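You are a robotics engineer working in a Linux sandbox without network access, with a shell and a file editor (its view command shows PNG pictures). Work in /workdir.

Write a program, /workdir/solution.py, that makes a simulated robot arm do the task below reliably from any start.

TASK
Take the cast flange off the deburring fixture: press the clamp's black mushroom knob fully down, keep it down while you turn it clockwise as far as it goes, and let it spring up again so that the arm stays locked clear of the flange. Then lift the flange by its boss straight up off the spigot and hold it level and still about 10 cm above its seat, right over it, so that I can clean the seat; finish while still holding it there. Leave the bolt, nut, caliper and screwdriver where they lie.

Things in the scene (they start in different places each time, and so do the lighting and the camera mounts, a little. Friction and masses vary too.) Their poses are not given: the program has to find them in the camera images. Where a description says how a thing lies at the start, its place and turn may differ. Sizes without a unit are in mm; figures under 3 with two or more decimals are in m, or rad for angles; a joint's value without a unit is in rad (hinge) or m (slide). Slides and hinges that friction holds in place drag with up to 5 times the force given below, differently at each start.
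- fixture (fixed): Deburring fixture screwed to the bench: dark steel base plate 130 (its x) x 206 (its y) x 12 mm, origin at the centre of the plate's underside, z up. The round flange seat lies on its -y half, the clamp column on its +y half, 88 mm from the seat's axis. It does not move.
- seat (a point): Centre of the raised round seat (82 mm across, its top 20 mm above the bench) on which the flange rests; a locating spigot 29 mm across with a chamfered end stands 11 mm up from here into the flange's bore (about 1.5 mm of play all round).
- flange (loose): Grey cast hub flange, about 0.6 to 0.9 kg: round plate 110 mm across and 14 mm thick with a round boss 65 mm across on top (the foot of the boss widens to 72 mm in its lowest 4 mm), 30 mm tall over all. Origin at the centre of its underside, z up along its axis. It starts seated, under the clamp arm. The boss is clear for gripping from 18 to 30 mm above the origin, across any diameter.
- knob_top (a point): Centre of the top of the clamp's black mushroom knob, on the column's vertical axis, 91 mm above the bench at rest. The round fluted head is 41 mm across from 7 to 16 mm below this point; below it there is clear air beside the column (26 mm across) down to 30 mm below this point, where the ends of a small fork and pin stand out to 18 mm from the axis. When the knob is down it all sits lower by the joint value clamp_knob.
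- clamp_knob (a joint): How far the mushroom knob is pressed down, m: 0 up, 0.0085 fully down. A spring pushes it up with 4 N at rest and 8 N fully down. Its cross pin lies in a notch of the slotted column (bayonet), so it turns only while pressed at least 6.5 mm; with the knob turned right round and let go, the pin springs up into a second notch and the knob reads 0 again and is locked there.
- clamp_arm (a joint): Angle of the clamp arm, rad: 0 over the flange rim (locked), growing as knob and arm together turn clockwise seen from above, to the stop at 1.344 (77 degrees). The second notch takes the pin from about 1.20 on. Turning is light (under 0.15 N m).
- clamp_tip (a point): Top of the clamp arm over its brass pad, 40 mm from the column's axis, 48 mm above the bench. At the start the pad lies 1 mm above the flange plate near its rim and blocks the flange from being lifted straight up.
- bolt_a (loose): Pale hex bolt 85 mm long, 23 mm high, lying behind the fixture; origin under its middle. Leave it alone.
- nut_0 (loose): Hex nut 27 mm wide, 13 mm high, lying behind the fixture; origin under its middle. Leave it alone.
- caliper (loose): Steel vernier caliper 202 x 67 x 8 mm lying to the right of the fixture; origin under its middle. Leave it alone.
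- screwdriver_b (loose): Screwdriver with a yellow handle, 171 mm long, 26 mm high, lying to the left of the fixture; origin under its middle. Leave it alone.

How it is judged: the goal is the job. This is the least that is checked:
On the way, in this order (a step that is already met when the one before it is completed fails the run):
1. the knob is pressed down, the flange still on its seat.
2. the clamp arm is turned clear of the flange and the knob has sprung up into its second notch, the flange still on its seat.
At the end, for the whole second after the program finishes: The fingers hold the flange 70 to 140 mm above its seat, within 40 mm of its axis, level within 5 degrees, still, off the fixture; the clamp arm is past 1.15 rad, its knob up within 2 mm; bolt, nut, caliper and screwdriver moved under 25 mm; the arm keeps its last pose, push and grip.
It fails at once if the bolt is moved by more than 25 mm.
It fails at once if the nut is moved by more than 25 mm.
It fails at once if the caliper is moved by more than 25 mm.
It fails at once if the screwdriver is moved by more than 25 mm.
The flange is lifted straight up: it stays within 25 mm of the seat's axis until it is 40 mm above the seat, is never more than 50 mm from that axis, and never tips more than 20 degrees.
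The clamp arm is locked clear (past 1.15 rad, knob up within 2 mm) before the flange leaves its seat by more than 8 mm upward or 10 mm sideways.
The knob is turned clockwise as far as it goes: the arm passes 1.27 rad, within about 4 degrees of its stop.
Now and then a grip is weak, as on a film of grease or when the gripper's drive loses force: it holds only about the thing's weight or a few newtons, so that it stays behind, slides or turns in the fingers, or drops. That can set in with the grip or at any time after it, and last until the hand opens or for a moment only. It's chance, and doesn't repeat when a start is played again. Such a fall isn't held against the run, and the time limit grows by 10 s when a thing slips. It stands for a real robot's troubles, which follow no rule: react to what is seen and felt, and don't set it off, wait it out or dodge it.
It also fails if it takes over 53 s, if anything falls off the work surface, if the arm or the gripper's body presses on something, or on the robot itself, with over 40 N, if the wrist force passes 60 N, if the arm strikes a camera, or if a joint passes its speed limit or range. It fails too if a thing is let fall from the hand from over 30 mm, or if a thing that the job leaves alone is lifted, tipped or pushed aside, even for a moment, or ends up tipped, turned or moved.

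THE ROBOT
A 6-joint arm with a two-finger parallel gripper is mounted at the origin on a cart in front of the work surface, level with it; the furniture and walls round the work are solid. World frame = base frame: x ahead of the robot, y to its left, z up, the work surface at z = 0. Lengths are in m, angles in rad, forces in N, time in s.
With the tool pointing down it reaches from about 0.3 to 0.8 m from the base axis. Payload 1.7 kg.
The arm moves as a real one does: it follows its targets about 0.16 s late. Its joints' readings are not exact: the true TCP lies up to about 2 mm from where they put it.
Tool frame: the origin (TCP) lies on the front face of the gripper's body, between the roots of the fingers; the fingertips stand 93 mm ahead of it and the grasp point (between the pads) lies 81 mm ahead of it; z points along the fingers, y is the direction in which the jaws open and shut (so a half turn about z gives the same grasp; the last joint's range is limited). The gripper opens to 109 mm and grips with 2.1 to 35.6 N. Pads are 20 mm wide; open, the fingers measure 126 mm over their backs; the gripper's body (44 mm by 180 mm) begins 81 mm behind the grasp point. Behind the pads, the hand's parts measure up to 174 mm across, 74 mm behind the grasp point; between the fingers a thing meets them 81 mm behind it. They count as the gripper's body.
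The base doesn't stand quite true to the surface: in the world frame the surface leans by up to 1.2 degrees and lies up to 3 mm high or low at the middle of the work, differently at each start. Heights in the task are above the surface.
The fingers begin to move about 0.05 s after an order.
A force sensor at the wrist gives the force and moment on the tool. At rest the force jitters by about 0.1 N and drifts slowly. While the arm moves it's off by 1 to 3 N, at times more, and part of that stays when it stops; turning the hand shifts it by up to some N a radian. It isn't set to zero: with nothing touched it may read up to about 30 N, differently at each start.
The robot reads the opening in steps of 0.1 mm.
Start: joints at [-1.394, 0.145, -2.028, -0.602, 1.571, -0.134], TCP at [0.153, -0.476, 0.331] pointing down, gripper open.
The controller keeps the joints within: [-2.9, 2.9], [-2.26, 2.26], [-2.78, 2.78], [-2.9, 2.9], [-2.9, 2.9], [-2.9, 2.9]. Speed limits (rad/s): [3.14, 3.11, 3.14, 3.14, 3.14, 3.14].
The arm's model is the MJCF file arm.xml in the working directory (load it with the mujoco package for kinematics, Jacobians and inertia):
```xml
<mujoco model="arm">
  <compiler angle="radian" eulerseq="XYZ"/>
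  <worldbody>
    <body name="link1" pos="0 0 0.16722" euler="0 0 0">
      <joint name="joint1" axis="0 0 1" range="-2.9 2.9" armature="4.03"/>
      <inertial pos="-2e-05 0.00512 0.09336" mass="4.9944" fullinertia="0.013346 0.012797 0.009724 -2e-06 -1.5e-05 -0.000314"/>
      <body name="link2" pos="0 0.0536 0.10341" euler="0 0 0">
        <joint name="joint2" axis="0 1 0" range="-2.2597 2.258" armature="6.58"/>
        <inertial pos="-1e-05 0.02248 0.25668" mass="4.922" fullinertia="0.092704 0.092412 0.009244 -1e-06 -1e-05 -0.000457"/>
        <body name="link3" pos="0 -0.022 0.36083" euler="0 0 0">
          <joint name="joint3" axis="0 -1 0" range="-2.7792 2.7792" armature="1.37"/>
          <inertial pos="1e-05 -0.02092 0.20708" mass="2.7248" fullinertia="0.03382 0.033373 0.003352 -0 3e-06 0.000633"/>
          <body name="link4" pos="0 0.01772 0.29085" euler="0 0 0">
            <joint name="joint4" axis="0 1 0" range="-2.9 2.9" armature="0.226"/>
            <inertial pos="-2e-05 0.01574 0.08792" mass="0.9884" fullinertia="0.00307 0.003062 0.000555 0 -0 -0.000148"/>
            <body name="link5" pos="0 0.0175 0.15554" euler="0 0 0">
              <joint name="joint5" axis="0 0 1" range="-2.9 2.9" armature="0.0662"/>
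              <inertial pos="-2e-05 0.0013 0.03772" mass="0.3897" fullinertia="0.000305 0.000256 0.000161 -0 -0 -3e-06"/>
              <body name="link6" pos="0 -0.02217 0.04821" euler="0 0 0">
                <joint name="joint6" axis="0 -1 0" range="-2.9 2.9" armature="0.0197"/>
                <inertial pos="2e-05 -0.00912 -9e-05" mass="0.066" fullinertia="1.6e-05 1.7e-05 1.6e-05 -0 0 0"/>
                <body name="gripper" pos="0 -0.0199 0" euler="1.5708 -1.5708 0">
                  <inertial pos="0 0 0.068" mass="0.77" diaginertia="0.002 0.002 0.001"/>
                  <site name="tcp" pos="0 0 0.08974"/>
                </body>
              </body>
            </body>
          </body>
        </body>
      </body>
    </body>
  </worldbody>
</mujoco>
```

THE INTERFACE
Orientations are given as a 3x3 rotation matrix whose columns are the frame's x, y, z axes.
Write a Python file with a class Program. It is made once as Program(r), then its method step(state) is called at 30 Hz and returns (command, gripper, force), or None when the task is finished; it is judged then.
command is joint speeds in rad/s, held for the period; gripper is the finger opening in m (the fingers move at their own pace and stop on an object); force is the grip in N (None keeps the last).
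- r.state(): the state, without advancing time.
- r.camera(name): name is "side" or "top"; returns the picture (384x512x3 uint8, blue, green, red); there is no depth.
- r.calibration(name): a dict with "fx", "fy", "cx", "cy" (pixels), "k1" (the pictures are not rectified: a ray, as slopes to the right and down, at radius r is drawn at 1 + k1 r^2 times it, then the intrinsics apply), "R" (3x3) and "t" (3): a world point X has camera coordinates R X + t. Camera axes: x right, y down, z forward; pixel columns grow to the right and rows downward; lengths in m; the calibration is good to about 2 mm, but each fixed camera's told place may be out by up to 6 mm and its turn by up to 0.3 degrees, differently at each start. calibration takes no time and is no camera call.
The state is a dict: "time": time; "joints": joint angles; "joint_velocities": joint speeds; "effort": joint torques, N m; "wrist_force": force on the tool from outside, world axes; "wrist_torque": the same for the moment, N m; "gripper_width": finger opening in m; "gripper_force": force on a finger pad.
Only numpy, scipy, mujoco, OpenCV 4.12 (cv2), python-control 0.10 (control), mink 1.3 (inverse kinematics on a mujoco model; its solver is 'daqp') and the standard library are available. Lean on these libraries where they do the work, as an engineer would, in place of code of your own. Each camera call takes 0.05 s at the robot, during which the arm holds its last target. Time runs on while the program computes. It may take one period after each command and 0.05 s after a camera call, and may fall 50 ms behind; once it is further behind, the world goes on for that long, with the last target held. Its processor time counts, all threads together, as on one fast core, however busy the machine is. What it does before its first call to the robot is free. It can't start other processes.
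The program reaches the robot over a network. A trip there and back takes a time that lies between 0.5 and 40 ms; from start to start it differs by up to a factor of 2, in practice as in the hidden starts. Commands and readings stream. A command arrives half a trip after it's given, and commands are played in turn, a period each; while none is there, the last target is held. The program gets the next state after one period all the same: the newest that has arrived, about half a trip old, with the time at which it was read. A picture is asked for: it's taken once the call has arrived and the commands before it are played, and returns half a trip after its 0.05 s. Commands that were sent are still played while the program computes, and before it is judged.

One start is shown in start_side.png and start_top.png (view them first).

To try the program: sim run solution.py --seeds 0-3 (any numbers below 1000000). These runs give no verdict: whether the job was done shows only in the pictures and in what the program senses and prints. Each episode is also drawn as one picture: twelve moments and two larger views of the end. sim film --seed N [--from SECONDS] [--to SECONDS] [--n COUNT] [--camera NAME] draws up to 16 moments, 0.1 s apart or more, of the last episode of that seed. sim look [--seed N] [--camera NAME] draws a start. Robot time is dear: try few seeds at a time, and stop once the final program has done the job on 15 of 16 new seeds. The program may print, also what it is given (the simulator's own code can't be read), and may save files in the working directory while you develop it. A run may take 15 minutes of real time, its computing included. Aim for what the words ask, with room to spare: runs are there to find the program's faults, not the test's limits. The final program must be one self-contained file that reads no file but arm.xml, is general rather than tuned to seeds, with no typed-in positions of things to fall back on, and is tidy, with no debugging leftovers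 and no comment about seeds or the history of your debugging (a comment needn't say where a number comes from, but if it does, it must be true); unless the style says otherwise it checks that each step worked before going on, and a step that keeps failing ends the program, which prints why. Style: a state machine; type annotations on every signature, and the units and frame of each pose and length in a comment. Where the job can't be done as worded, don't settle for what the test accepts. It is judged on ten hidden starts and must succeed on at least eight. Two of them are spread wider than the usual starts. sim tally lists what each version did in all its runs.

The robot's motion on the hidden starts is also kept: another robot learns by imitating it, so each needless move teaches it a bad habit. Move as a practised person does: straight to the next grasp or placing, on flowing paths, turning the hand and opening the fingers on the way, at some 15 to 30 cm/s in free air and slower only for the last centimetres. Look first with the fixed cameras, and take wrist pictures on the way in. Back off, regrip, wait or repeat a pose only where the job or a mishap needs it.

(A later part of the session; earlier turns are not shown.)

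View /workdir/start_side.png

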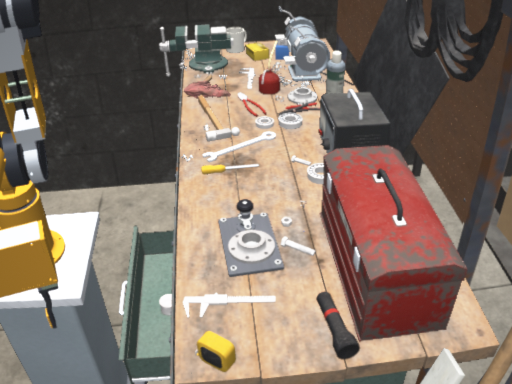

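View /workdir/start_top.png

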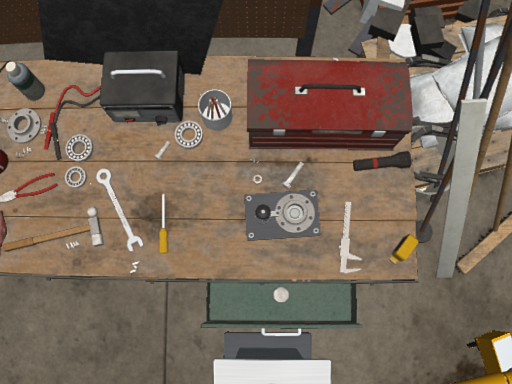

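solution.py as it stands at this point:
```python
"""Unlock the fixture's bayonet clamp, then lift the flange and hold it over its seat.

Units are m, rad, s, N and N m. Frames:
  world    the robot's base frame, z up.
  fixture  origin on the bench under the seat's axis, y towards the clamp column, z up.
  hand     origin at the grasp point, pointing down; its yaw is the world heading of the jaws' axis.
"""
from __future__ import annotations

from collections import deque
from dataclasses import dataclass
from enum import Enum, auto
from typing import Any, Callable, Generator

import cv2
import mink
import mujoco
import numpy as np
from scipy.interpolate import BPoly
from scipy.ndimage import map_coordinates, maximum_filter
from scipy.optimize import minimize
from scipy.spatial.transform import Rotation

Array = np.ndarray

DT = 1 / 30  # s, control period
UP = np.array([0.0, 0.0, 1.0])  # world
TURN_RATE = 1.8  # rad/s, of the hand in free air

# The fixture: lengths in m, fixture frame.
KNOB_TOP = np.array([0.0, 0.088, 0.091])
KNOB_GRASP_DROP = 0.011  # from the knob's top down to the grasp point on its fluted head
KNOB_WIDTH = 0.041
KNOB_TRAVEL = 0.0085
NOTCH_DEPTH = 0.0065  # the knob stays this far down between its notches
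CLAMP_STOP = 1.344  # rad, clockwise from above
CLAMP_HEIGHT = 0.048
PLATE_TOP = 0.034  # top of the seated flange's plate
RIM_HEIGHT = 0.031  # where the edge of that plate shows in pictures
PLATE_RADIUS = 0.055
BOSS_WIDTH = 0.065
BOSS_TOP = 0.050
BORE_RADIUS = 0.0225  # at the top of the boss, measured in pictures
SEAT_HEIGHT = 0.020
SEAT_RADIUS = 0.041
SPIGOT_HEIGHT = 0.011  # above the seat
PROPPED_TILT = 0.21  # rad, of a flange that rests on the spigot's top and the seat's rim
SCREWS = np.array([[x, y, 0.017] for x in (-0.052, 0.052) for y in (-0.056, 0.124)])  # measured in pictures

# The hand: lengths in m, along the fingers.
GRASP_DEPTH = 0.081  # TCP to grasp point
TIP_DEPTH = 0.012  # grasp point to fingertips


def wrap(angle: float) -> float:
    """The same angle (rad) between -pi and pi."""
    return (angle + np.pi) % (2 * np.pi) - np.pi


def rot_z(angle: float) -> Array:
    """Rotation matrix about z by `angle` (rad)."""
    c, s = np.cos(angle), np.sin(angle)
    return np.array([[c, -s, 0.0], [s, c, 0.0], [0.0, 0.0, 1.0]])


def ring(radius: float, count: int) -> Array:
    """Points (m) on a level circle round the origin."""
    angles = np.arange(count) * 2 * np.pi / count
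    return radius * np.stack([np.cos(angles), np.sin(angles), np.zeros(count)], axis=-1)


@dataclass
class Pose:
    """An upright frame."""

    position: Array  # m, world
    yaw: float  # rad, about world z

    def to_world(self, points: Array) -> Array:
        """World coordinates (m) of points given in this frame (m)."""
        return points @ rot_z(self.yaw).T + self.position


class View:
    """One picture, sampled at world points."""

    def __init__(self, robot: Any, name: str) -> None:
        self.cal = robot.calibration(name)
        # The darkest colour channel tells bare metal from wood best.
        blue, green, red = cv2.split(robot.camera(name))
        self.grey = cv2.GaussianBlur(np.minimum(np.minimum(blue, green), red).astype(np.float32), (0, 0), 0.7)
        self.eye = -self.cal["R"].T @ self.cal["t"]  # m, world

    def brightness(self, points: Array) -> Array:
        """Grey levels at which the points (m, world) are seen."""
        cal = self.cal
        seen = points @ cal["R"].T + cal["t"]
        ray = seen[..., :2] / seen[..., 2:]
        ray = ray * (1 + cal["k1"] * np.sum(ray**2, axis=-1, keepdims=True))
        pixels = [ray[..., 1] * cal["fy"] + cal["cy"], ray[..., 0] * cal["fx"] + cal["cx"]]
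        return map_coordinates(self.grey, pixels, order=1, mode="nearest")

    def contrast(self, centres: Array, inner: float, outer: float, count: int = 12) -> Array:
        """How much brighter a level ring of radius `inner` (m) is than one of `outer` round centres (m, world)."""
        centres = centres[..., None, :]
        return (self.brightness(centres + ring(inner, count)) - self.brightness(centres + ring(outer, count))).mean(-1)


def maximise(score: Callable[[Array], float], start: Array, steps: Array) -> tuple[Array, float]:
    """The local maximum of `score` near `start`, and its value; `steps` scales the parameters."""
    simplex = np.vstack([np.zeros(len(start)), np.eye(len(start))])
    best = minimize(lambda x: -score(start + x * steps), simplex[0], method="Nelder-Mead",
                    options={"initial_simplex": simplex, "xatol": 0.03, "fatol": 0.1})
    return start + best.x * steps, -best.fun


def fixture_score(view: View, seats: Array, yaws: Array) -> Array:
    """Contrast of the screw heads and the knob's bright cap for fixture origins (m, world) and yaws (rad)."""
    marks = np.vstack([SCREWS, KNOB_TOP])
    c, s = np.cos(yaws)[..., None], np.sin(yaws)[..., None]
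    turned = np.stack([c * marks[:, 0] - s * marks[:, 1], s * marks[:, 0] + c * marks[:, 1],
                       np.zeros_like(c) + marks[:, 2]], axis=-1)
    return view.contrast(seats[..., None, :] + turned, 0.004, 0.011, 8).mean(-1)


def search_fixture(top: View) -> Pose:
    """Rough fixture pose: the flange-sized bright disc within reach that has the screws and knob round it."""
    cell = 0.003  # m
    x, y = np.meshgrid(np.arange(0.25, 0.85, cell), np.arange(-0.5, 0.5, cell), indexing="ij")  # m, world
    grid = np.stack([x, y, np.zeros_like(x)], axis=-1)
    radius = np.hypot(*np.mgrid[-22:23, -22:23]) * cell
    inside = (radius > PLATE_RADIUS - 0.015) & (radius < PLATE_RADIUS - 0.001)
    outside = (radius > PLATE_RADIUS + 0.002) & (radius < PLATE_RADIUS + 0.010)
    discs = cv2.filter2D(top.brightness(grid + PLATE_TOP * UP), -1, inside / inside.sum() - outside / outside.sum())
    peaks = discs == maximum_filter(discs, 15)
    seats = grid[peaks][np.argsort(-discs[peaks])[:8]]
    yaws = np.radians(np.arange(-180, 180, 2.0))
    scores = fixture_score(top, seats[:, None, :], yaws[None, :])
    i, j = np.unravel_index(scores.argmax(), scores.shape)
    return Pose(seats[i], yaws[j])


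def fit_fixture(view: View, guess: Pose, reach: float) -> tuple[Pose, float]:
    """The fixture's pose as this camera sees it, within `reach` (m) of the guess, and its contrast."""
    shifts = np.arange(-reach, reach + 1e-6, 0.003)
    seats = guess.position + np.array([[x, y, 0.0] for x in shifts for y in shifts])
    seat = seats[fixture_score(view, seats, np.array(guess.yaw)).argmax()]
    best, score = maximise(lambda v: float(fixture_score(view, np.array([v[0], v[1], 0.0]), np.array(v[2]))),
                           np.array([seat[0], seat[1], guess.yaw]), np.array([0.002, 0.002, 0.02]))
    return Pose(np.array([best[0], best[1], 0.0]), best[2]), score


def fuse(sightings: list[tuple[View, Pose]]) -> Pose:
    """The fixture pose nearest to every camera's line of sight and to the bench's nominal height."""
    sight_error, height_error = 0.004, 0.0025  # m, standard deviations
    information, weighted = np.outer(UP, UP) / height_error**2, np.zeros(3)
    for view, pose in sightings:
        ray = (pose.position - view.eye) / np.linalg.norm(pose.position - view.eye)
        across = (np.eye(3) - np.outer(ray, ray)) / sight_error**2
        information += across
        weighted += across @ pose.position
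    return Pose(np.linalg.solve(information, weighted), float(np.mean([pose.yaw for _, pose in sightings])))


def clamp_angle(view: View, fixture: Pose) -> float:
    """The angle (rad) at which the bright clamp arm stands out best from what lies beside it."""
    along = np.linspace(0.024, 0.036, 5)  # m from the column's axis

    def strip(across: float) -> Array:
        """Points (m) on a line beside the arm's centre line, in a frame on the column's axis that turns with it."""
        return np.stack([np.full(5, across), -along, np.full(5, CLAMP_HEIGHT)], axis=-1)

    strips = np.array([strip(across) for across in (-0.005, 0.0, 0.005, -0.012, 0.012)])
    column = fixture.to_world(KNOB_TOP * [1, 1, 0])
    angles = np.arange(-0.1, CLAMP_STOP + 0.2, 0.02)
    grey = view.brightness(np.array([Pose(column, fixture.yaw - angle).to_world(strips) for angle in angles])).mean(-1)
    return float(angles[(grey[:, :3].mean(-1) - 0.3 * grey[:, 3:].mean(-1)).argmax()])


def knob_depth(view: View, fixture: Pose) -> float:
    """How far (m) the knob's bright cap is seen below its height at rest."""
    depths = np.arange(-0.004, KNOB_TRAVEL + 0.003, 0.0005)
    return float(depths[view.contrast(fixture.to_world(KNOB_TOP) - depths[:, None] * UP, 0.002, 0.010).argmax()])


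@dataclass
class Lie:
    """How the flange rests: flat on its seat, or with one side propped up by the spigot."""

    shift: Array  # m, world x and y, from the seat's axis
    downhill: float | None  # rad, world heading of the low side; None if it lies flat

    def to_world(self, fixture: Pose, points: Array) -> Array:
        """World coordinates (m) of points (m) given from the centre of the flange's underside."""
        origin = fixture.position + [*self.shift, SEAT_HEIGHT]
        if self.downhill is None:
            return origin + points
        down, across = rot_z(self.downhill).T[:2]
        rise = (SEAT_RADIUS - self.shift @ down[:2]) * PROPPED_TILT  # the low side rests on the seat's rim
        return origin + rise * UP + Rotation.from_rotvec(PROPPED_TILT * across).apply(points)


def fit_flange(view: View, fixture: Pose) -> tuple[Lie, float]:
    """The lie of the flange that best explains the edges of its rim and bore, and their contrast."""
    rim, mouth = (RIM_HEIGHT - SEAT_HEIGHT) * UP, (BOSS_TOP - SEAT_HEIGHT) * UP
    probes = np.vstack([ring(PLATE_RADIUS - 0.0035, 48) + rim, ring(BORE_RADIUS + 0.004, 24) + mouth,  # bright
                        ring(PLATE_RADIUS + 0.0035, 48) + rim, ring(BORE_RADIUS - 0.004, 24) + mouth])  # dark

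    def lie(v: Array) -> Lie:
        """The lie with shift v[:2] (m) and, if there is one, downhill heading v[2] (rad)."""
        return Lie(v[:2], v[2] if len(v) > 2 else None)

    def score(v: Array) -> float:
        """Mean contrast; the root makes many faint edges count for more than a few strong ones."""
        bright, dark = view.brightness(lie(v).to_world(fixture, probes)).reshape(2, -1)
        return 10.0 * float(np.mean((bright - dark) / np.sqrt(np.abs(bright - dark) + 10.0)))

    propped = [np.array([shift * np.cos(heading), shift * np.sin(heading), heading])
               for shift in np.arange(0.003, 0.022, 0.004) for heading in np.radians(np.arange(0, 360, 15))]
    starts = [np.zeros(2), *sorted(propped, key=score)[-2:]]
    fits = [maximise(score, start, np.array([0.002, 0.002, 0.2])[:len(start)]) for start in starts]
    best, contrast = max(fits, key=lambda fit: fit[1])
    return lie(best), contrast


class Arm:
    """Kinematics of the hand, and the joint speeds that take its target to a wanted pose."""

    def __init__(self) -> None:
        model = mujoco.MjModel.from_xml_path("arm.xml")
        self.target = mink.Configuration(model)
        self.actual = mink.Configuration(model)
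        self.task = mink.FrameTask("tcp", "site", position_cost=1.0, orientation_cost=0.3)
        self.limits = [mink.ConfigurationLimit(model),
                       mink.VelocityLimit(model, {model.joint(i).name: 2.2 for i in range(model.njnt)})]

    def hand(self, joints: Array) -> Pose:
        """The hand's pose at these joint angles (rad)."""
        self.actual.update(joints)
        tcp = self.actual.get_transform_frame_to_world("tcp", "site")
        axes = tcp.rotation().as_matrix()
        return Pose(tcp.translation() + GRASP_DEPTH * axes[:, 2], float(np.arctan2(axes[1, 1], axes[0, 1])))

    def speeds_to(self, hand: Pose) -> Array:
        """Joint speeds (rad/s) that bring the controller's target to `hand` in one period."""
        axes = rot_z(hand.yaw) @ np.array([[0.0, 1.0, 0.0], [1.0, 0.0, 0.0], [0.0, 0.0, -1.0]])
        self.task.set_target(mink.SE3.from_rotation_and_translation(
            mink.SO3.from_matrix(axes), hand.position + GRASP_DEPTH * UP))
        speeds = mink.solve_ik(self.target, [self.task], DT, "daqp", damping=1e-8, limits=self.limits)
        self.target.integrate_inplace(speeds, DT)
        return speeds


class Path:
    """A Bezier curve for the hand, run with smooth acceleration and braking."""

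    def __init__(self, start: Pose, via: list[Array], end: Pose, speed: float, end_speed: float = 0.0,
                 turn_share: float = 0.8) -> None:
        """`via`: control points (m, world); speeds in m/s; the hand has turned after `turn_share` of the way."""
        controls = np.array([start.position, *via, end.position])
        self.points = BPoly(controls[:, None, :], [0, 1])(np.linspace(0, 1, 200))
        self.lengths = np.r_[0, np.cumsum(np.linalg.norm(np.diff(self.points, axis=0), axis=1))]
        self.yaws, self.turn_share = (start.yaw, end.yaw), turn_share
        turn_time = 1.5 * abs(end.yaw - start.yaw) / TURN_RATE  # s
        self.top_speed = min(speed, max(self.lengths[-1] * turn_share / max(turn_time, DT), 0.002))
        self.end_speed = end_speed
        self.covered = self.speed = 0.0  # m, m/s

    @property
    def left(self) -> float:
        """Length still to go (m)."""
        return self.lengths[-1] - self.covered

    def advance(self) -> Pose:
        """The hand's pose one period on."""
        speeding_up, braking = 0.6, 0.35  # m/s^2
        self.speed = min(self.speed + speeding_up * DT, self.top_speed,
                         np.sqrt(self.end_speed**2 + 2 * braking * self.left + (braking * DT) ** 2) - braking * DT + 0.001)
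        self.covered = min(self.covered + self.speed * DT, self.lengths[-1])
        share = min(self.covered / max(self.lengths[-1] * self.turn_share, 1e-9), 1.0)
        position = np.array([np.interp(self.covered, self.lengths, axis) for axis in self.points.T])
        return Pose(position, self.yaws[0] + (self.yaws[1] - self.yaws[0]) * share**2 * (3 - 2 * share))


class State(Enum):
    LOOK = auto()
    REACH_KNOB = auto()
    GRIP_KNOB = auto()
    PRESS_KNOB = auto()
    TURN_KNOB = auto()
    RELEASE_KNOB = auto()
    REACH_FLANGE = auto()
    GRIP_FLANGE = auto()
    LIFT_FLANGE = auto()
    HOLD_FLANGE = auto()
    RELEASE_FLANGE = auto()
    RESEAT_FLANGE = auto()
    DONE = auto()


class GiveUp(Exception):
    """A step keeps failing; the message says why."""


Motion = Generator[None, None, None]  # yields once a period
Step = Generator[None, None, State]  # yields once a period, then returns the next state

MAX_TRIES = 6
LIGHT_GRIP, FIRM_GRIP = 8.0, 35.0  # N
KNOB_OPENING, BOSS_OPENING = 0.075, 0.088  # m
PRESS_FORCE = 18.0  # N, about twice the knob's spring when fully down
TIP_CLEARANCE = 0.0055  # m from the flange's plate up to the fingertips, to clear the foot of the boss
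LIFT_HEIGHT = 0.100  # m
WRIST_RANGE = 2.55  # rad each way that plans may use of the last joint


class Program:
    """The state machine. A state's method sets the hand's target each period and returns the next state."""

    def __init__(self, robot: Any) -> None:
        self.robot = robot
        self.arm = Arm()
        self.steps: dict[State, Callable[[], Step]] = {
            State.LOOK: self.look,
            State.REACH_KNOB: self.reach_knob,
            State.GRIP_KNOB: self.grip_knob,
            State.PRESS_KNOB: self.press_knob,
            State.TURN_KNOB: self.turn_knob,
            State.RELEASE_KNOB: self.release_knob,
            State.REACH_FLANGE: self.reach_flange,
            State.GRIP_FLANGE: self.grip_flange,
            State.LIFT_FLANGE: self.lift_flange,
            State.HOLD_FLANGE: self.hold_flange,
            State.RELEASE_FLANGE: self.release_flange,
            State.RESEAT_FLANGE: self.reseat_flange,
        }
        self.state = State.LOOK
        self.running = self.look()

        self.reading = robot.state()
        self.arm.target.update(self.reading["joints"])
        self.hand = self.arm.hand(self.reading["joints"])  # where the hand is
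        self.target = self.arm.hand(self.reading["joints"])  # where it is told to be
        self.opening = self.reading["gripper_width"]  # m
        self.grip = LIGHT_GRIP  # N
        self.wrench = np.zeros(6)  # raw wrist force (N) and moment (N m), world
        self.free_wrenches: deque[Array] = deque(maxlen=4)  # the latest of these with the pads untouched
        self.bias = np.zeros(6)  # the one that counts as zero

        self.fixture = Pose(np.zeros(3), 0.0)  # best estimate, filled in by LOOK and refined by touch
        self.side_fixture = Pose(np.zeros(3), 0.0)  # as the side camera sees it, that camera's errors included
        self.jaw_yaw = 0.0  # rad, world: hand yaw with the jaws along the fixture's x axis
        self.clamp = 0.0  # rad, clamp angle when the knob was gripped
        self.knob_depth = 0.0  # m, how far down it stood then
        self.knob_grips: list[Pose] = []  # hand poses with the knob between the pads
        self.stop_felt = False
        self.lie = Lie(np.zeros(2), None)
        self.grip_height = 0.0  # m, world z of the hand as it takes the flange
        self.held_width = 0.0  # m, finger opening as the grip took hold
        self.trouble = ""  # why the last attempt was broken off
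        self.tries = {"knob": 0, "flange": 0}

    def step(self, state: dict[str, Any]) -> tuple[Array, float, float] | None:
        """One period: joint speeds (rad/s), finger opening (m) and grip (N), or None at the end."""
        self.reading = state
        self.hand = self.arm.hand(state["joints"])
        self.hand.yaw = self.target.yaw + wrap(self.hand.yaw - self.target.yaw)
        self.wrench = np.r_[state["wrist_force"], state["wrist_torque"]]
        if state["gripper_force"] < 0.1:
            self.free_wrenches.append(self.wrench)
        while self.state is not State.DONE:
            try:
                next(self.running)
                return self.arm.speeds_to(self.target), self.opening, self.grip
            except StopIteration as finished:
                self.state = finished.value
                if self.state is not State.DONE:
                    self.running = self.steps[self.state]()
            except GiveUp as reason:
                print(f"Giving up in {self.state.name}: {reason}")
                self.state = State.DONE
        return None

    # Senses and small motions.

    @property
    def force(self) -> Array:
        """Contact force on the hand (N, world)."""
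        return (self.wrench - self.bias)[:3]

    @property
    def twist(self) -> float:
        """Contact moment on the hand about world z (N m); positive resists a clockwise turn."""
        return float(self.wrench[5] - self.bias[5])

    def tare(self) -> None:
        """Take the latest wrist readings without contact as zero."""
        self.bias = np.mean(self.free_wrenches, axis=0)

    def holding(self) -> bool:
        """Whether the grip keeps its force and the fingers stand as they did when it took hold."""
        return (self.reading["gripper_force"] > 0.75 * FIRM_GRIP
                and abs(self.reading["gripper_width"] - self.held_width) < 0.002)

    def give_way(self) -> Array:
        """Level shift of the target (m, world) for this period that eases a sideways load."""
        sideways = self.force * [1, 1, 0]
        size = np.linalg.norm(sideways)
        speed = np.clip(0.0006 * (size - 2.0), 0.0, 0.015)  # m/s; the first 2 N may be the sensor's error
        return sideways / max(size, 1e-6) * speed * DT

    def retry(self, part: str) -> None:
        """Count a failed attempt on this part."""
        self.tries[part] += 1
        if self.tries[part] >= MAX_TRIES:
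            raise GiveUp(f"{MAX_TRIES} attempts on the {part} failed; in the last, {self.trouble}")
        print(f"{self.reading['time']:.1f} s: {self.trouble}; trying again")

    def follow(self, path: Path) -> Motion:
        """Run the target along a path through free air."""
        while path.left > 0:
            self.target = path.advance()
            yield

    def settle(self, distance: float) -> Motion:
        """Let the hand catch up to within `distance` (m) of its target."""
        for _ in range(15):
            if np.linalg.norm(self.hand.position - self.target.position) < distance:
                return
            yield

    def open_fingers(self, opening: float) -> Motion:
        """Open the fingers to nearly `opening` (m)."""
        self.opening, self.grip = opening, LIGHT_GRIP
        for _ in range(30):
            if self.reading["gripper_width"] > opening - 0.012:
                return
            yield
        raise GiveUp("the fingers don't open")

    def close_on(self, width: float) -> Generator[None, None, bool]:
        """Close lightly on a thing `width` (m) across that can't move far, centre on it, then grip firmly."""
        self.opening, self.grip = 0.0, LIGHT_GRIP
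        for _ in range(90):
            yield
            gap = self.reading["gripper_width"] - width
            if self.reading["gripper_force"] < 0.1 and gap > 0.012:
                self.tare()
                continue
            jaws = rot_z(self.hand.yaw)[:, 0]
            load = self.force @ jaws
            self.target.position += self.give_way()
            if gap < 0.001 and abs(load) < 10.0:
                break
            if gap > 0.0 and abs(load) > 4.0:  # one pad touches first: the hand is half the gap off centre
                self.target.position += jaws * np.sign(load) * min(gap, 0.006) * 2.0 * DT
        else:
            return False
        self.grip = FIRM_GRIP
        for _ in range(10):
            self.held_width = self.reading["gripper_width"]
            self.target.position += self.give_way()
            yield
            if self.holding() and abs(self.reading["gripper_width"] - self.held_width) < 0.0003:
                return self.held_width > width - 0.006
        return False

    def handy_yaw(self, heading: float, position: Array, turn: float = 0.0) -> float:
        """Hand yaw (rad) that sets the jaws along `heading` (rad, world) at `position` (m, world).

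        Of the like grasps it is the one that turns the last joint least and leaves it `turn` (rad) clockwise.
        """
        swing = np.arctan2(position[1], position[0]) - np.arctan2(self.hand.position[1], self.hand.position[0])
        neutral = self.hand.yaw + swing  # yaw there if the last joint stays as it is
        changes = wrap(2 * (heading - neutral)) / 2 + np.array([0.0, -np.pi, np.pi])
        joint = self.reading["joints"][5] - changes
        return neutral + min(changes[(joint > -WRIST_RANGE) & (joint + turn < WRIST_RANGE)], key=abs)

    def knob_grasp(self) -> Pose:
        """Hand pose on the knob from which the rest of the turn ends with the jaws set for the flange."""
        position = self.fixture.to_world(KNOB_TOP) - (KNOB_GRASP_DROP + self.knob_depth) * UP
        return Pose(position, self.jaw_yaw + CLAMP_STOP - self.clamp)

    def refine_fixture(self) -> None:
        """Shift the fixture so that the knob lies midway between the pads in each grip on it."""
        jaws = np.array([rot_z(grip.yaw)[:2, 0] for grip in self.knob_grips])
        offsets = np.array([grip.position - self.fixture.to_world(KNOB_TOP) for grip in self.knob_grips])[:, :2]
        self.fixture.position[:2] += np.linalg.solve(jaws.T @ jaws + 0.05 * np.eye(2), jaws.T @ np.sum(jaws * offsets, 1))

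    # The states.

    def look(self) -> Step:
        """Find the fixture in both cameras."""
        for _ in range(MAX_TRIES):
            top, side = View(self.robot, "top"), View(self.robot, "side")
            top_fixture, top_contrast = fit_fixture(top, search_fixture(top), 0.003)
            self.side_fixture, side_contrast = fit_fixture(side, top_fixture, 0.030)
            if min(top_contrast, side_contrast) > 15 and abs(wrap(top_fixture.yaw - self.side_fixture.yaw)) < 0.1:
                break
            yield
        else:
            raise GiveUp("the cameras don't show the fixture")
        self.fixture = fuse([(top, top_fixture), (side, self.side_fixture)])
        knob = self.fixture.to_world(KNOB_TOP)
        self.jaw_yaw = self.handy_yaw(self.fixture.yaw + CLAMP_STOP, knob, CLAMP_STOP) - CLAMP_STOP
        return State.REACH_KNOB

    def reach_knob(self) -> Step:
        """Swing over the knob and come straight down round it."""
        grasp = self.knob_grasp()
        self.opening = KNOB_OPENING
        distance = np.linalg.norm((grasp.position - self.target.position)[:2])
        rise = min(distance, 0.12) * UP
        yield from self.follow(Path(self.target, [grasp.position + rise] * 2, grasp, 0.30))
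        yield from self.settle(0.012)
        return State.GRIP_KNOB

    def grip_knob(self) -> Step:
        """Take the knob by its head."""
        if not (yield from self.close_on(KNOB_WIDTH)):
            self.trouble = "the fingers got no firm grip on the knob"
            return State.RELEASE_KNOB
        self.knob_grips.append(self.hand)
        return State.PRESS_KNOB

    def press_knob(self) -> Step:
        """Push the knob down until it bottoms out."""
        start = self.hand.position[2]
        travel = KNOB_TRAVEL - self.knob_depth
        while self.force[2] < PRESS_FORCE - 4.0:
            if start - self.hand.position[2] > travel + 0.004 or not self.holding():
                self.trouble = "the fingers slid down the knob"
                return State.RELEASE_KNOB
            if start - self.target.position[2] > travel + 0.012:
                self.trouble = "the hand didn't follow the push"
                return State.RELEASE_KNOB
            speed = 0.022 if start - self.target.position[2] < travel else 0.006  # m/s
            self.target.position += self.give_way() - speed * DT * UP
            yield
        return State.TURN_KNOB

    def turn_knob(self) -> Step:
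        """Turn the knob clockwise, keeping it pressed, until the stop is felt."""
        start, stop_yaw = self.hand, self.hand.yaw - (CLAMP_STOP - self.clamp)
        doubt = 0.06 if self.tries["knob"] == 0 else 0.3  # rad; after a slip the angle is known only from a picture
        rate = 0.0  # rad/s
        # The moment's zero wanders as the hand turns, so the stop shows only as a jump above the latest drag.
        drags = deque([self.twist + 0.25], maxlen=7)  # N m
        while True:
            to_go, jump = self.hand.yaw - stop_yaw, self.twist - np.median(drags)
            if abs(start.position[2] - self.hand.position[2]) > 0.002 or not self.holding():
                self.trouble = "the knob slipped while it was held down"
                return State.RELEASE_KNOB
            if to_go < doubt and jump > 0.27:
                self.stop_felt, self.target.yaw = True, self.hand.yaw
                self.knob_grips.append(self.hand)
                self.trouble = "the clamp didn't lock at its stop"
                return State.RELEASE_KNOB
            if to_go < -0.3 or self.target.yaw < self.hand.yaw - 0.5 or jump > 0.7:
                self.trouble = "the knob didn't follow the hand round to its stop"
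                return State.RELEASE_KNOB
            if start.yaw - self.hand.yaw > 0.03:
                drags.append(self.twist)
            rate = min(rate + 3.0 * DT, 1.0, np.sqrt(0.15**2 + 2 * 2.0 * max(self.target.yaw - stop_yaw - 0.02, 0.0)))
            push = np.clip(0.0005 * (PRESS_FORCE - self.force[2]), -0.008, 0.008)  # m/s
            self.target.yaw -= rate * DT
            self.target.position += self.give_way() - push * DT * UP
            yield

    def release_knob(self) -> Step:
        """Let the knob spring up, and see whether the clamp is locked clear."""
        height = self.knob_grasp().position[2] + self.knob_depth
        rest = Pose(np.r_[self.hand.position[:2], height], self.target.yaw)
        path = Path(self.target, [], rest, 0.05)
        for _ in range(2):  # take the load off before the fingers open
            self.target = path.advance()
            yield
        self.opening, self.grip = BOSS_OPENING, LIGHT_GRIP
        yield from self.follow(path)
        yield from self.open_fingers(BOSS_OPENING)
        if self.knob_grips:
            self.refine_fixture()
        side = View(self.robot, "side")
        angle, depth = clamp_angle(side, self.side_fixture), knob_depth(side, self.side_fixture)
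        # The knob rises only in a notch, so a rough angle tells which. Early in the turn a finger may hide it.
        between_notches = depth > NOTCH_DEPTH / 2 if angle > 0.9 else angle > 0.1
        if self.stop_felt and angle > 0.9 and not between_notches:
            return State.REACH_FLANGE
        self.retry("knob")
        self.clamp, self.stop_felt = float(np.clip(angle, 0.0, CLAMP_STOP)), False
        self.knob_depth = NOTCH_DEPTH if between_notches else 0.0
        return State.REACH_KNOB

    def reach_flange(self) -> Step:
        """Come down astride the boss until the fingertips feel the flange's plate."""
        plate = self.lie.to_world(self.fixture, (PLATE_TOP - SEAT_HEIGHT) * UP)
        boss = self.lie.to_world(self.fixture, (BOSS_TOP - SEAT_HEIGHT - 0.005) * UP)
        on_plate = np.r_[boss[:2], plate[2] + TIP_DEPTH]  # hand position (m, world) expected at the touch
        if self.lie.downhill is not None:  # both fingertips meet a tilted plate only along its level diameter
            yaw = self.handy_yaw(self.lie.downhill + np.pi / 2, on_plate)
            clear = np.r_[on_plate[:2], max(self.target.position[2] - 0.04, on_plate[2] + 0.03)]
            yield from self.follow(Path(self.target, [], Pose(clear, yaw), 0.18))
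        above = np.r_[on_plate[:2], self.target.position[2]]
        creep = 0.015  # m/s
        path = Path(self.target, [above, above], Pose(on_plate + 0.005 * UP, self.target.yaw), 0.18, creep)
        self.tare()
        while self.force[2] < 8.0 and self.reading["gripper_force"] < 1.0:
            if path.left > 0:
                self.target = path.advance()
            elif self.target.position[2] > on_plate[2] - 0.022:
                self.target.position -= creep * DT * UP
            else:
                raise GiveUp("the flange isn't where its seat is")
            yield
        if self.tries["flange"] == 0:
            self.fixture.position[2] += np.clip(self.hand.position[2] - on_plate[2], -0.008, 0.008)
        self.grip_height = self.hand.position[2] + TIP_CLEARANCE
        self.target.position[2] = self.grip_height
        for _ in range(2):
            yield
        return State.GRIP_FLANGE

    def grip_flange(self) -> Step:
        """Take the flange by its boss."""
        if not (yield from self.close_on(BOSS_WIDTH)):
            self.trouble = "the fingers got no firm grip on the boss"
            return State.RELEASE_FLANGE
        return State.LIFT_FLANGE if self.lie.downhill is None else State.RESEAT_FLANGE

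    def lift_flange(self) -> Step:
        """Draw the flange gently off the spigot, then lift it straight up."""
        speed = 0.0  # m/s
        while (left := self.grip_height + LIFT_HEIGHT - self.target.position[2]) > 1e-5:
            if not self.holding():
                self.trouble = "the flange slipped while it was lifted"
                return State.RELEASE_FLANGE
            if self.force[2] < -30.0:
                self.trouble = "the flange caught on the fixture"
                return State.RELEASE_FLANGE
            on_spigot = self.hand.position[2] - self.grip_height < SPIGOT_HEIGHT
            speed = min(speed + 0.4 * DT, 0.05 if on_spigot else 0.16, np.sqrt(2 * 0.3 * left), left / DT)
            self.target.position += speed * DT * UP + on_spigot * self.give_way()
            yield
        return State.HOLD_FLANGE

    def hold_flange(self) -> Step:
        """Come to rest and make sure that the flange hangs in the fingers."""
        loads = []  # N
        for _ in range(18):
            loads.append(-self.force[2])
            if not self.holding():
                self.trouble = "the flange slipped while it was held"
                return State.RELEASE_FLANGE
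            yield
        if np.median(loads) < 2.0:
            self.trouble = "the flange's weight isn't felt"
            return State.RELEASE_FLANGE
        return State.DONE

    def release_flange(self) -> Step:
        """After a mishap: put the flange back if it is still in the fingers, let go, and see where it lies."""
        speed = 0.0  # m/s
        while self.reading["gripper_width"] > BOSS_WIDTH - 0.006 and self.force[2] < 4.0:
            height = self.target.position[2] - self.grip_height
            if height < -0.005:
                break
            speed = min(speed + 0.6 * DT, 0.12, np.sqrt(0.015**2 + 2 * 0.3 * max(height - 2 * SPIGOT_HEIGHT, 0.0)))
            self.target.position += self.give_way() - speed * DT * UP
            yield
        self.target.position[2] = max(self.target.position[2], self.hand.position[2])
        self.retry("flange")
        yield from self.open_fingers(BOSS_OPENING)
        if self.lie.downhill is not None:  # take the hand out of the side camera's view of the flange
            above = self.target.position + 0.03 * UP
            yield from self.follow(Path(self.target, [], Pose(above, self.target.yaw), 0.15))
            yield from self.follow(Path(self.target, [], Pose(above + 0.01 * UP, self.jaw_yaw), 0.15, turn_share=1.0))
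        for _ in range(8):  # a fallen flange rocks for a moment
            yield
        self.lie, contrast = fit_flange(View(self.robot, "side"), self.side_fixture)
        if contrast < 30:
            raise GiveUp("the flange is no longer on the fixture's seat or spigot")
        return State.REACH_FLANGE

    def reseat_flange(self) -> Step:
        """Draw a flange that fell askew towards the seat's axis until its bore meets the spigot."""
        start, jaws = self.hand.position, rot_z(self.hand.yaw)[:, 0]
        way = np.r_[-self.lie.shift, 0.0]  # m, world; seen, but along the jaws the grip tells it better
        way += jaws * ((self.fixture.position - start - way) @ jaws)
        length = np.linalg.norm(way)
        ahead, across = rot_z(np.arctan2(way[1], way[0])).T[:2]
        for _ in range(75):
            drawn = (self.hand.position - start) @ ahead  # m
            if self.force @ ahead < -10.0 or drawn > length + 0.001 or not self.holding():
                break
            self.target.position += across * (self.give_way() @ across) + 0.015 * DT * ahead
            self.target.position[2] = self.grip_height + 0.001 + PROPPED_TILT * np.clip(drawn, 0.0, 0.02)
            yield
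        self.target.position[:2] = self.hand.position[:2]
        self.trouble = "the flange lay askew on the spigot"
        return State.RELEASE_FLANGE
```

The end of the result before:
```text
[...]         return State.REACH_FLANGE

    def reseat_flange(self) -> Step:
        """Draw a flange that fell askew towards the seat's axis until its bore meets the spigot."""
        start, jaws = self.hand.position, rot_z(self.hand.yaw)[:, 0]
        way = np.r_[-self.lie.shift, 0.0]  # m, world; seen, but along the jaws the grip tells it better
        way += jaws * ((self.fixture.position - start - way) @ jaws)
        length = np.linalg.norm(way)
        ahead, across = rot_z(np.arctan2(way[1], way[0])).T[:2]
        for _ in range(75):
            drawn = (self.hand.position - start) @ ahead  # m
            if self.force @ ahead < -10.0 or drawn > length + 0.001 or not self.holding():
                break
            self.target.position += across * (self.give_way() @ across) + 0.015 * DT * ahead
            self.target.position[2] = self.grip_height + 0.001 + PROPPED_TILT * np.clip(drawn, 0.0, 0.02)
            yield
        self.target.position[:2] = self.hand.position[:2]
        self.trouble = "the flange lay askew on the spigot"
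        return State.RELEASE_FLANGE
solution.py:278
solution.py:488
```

```bash
cd /workdir; python - <<'E'
p=open('solution.py').read()
def rep(a,b):
    global p
    assert p.count(a)==1,a
    p=p.replace(a,b)
rep("mink.ConfigurationLimit(model),","mink.ConfigurationLimit(model, min_distance_from_limits=0.05),")
rep("""        self.speed = min(self.speed + speeding_up * DT, self.top_speed,
                         np.sqrt(self.end_speed**2 + 2 * braking * self.left + (braking * DT) ** 2) - braking * DT + 0.001)
""","""        stoppable = np.sqrt(self.end_speed**2 + 2 * braking * self.left + (braking * DT) ** 2) - braking * DT  # m/s
        self.speed = min(self.speed + speeding_up * DT, self.top_speed, stoppable + 0.001)
""")
rep("""        self.fixture.position[:2] += np.linalg.solve(jaws.T @ jaws + 0.05 * np.eye(2), jaws.T @ np.sum(jaws * offsets, 1))
""","""        misses = np.sum(jaws * offsets, axis=1)  # m, along each grip's jaws
        self.fixture.position[:2] += np.linalg.solve(jaws.T @ jaws + 0.05 * np.eye(2), jaws.T @ misses)
""")
rep("""        while self.reading["gripper_width"] > BOSS_WIDTH - 0.006 and self.force[2] < 4.0:
            height = self.target.position[2] - self.grip_height
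            if height < -0.005:
                break
""","""        while self.reading["gripper_width"] > BOSS_WIDTH - (0.015 if self.reading["gripper_force"] > 1.0 else 0.006):
            height = self.target.position[2] - self.grip_height  # m
            if height < -0.005 or self.force[2] > (4.0 if height < 2 * SPIGOT_HEIGHT else 15.0):
                break
""")
rep("""        return State.DONE

""","""        print(f"Clamp locked clear; holding the flange ({np.median(loads):.1f} N) "
              f"{self.hand.position[2] - self.grip_height:.3f} m above its seat")
        return State.DONE

""")
rep("# where the hand is","# where the hand is, m and rad, world")
rep("        distance = np.linalg.norm((grasp.position - self.target.position)[:2])\n        rise = min(distance, 0.12) * UP\n","        distance = np.linalg.norm((grasp.position - self.target.position)[:2])  # m, level\n        rise = min(distance, 0.12) * UP  # m, world\n")
rep("        start = self.hand.position[2]\n        travel = KNOB_TRAVEL - self.knob_depth\n","        start = self.hand.position[2]  # m, world z\n        travel = KNOB_TRAVEL - self.knob_depth  # m\n")
rep("self.hand.yaw - (CLAMP_STOP - self.clamp)\n","self.hand.yaw - (CLAMP_STOP - self.clamp)  # m and rad, world\n")
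rep("+ self.knob_depth\n        rest","+ self.knob_depth  # m, world z with the knob up\n        rest")
rep("(PLATE_TOP - SEAT_HEIGHT) * UP)\n","(PLATE_TOP - SEAT_HEIGHT) * UP)  # m, world\n")
rep("- 0.005) * UP)\n","- 0.005) * UP)  # m, world\n")
rep("on_plate[2] + 0.03)]\n","on_plate[2] + 0.03)]  # m, world\n")
rep("np.r_[on_plate[:2], self.target.position[2]]\n","np.r_[on_plate[:2], self.target.position[2]]  # m, world\n")
rep("self.target.position + 0.03 * UP\n","self.target.position + 0.03 * UP  # m, world\n")
rep('''"""Draw the flange gently''','''"""Draw the flange gently''')
rep("class State(Enum):\n",'class State(Enum):\n    """The steps of the job in order; RELEASE_FLANGE and RESEAT_FLANGE follow only a mishap."""\n\n')
rep('''    rim, mouth = (RIM_HEIGHT - SEAT_HEIGHT) * UP, (BOSS_TOP - SEAT_HEIGHT) * UP
''','''    rim, mouth = (RIM_HEIGHT - SEAT_HEIGHT) * UP, (BOSS_TOP - SEAT_HEIGHT) * UP  # m, from the flange's underside
''')
rep("KNOB_TOP * [1, 1, 0])\n","KNOB_TOP * [1, 1, 0])  # m, world\n")
rep("    marks = np.vstack([SCREWS, KNOB_TOP])\n","    marks = np.vstack([SCREWS, KNOB_TOP])  # m, fixture frame\n")
open('solution.py','w').write(p)
E
awk 'length>120{print FNR}' solution.py; sim run solution.py --seeds 100-107 | grep -v -e printed | sed 's/peaks.*limit)//'
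```

```text
seed 100: ran (12.73 s)
  : {'wrist_N': 30.32, 'joint_speed': 0.31}
    Clamp locked clear; holding the flange (8.0 N) 0.100 m above its seat
seed 101: ran (12.91 s)
  : {'wrist_N': 24.23, 'joint_speed': 0.31}
    Clamp locked clear; holding the flange (8.1 N) 0.100 m above its seat
seed 102: ran (12.22 s)
  : {'wrist_N': 35.22, 'joint_speed': 0.32}
    Clamp locked clear; holding the flange (8.0 N) 0.100 m above its seat
seed 103: ran (12.79 s)
  : {'wrist_N': 30.29, 'joint_speed': 0.31}
    Clamp locked clear; holding the flange (6.0 N) 0.100 m above its seat
seed 104: ran (12.75 s)
  : {'wrist_N': 23.91, 'joint_speed': 0.31}
    Clamp locked clear; holding the flange (8.7 N) 0.100 m above its seat
seed 105: ran (12.9 s, 0.05 s of it while the program computed)
  : {'wrist_N': 31.15, 'joint_speed': 0.31}
    Clamp locked clear; holding the flange (6.7 N) 0.100 m above its seat
seed 106: ran (12.77 s, 0.05 s of it while the program computed)
  : {'wrist_N': 28.35, 'joint_speed': 0.31}
    Clamp locked clear; holding the flange (6.1 N) 0.100 m above its seat
seed 107: ran (12.45 s)
  : {'wrist_N': 28.33, 'joint_speed': 0.32}
    Clamp locked clear; holding the flange (7.5 N) 0.100 m above its seat
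seed 100 drawn, picture: /workdir/pics/film_55_100.png
seed 101 drawn, picture: /workdir/pics/film_55_101.png
seed 102 drawn, picture: /workdir/pics/film_55_102.png
seed 103 drawn, picture: /workdir/pics/film_55_103.png
seed 104 drawn, picture: /workdir/pics/film_55_104.png
seed 105 drawn, picture: /workdir/pics/film_55_105.png
seed 106 drawn, picture: /workdir/pics/film_55_106.png
seed 107 drawn, picture: /workdir/pics/film_55_107.png
8 run
```

```bash
cd /workdir; sim run solution.py --seeds 108-115 | grep -v -e printed -e drawn| sed 's/peaks.*limit)//'; python - <<'E'
import cv2,numpy as np,glob
T=[]
for s in range(100,116):
    im=cv2.imread(sorted(glob.glob(f'pics/film_*_{s}.png'))[-1])
    T.append(np.hstack([im[820:1040,200:430],im[820:1040,770:1000]]))
cv2.imwrite('a.png',np.clip(np.vstack([np.hstack(T[i:i+4]) for i in range(0,16,4)])*1.5,0,255).astype('u1'))
E
sim tally solution.py
```

View /workdir/a.png

```text
seed 108: ran (12.12 s)
  : {'wrist_N': 34.16, 'joint_speed': 0.31}
    Clamp locked clear; holding the flange (6.7 N) 0.100 m above its seat
seed 109: ran (13.09 s, 0.08 s of it while the program computed)
  : {'wrist_N': 32.92, 'joint_speed': 0.31}
    Clamp locked clear; holding the flange (8.4 N) 0.100 m above its seat
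seed 110: ran (15.42 s)
  : {'wrist_N': 27.7, 'joint_speed': 0.31}
    10.6 s: the flange slipped while it was lifted; trying again
    Clamp locked clear; holding the flange (7.0 N) 0.100 m above its seat
seed 111: ran (12.62 s, 0.06 s of it while the program computed)
  : {'wrist_N': 29.92, 'joint_speed': 0.31}
    Clamp locked clear; holding the flange (8.3 N) 0.100 m above its seat
seed 112: ran (12.96 s, 0.08 s of it while the program computed)
  : {'wrist_N': 31.42, 'joint_speed': 0.31}
    Clamp locked clear; holding the flange (6.3 N) 0.100 m above its seat
seed 113: ran (12.43 s, 0.05 s of it while the program computed)
  : {'wrist_N': 22.6, 'joint_speed': 0.31}
    Clamp locked clear; holding the flange (6.3 N) 0.100 m above its seat
seed 114: ran (12.44 s)
  : {'wrist_N': 24.73, 'joint_speed': 0.32}
    Clamp locked clear; holding the flange (6.3 N) 0.100 m above its seat
seed 115: ran (12.57 s)
  : {'wrist_N': 23.82, 'joint_speed': 0.31}
    Clamp locked clear; holding the flange (8.2 N) 0.100 m above its seat
8 run
versions 1-1: 8 runs
version 2, ex_run.py: 1 runs, on seeds 0; peak wrist force 30 N, highest fall 0 mm, largest shift of a thing to be left alone 0 mm
version 3, dev.py: 4 runs, on seeds 1-4; peak wrist force 37 N, highest fall 0 mm, largest shift of a thing to be left alone 0 mm
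version 4, dev_inj.py: 3 runs, on seeds 4-6; peak wrist force 29 N, highest fall 62 mm, largest shift of a thing to be left alone 0 mm
version 5, dev_inj2.py: 4 runs, on seeds 7-10; peak wrist force 27 N, highest fall 62 mm, largest shift of a thing to be left alone 63 mm
version 6, dev_inj2.py: 1 runs, on seeds 8; peak wrist force 27 N, highest fall 64 mm, largest shift of a thing to be left alone 0 mm
version 7, dev_inj2.py: 3 runs, on seeds 8-10; peak wrist force 27 N, highest fall 2 mm, largest shift of a thing to be left alone 71 mm
version 8, dev.py: 12 runs, on seeds 11-22; peak wrist force 29 N, highest fall 0 mm, largest shift of a thing to be left alone 0 mm
version 9, dev_inj2.py: 3 runs, on seeds 5,15,20; peak wrist force 64 N, highest fall 2 mm, largest shift of a thing to be left alone 0 mm
version 10, dev_inj.py: 2 runs, on seeds 13,18; peak wrist force 28 N, highest fall 0 mm, largest shift of a thing to be left alone 0 mm
version 11, dev_inj2.py: 3 runs, on seeds 5,9,20; peak wrist force 29 N, highest fall 1 mm, largest shift of a thing to be left alone 0 mm
version 12, dev_inj2.py: 3 runs, on seeds 4-5,9; peak wrist force 23 N, highest fall 1 mm, largest shift of a thing to be left alone 0 mm
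version 13, solution.py as it stands: 16 runs, on seeds 100-115; peak wrist force 35 N, highest fall 0 mm, largest shift of a thing to be left alone 0 mm
```

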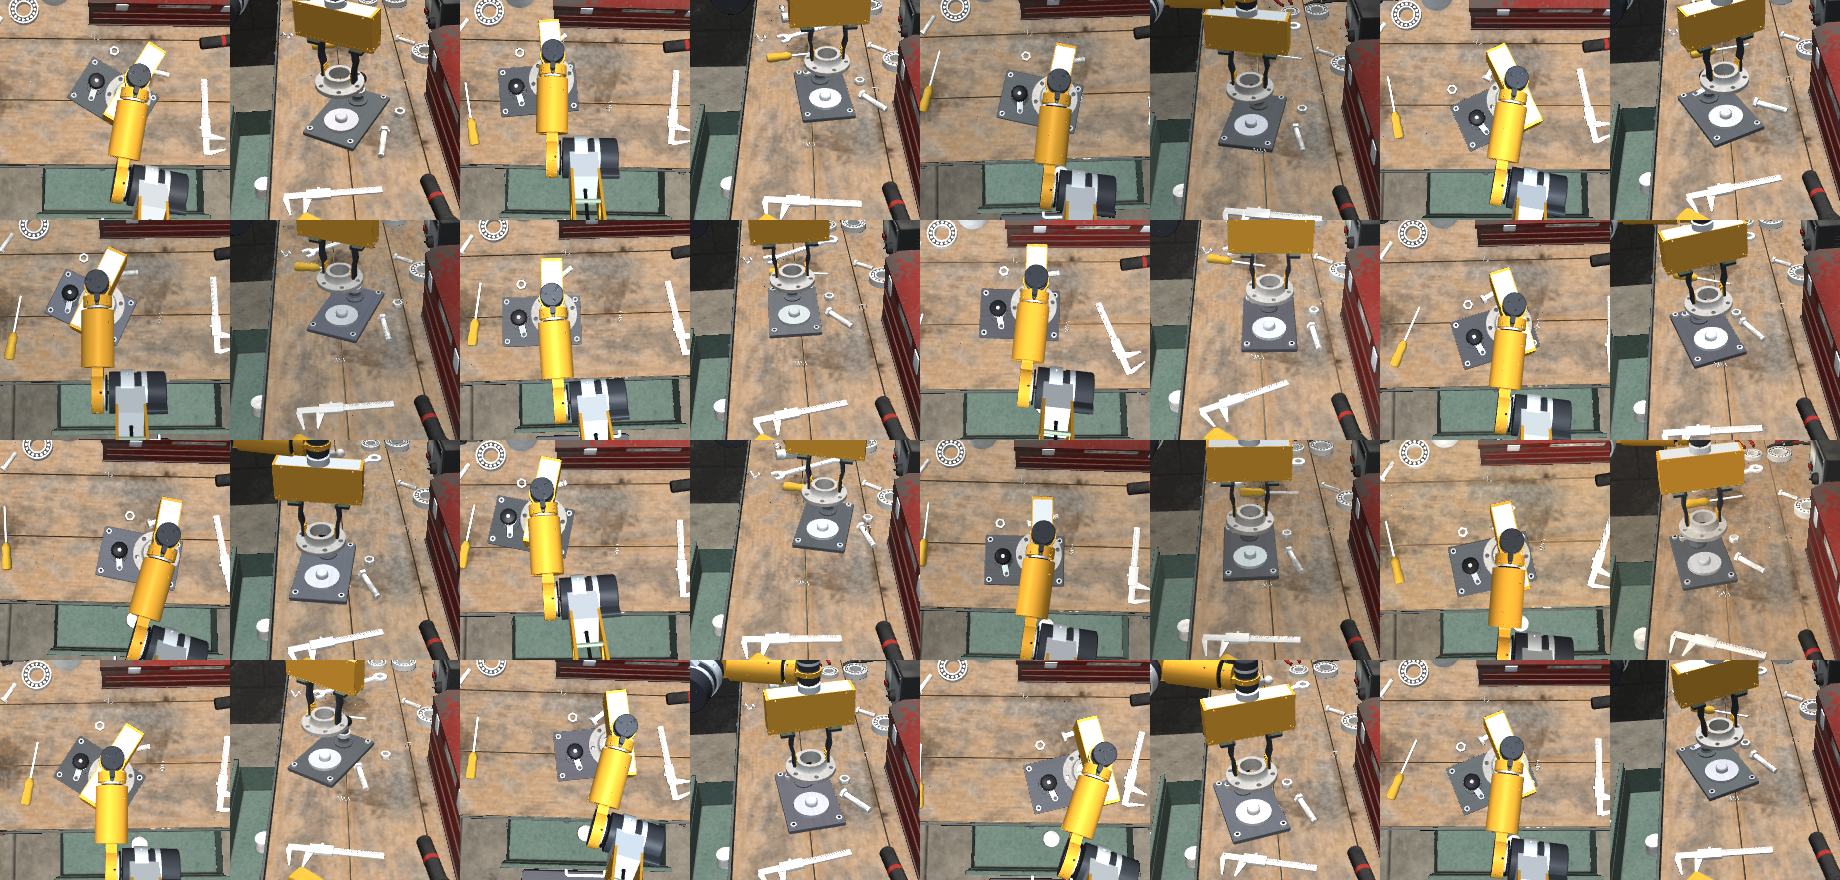

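```bash
cd /workdir; mkdir -p scratch; for f in *.py *.sh o.txt a.png b.png c.png data logs; do [ $f != solution.py ] && mv $f scratch/; done; rm -rf __pycache__; ls; grep -n -i -e seed -e debug -e "open(" solution.py; sim tally solution.py | tail -1
```

```text
arm.xml
pics
scratch
solution.py
start_side.png
start_top.png
version 13, solution.py as it stands: 16 runs, on seeds 100-115; peak wrist force 35 N, highest fall 0 mm, largest shift of a thing to be left alone 0 mm
```

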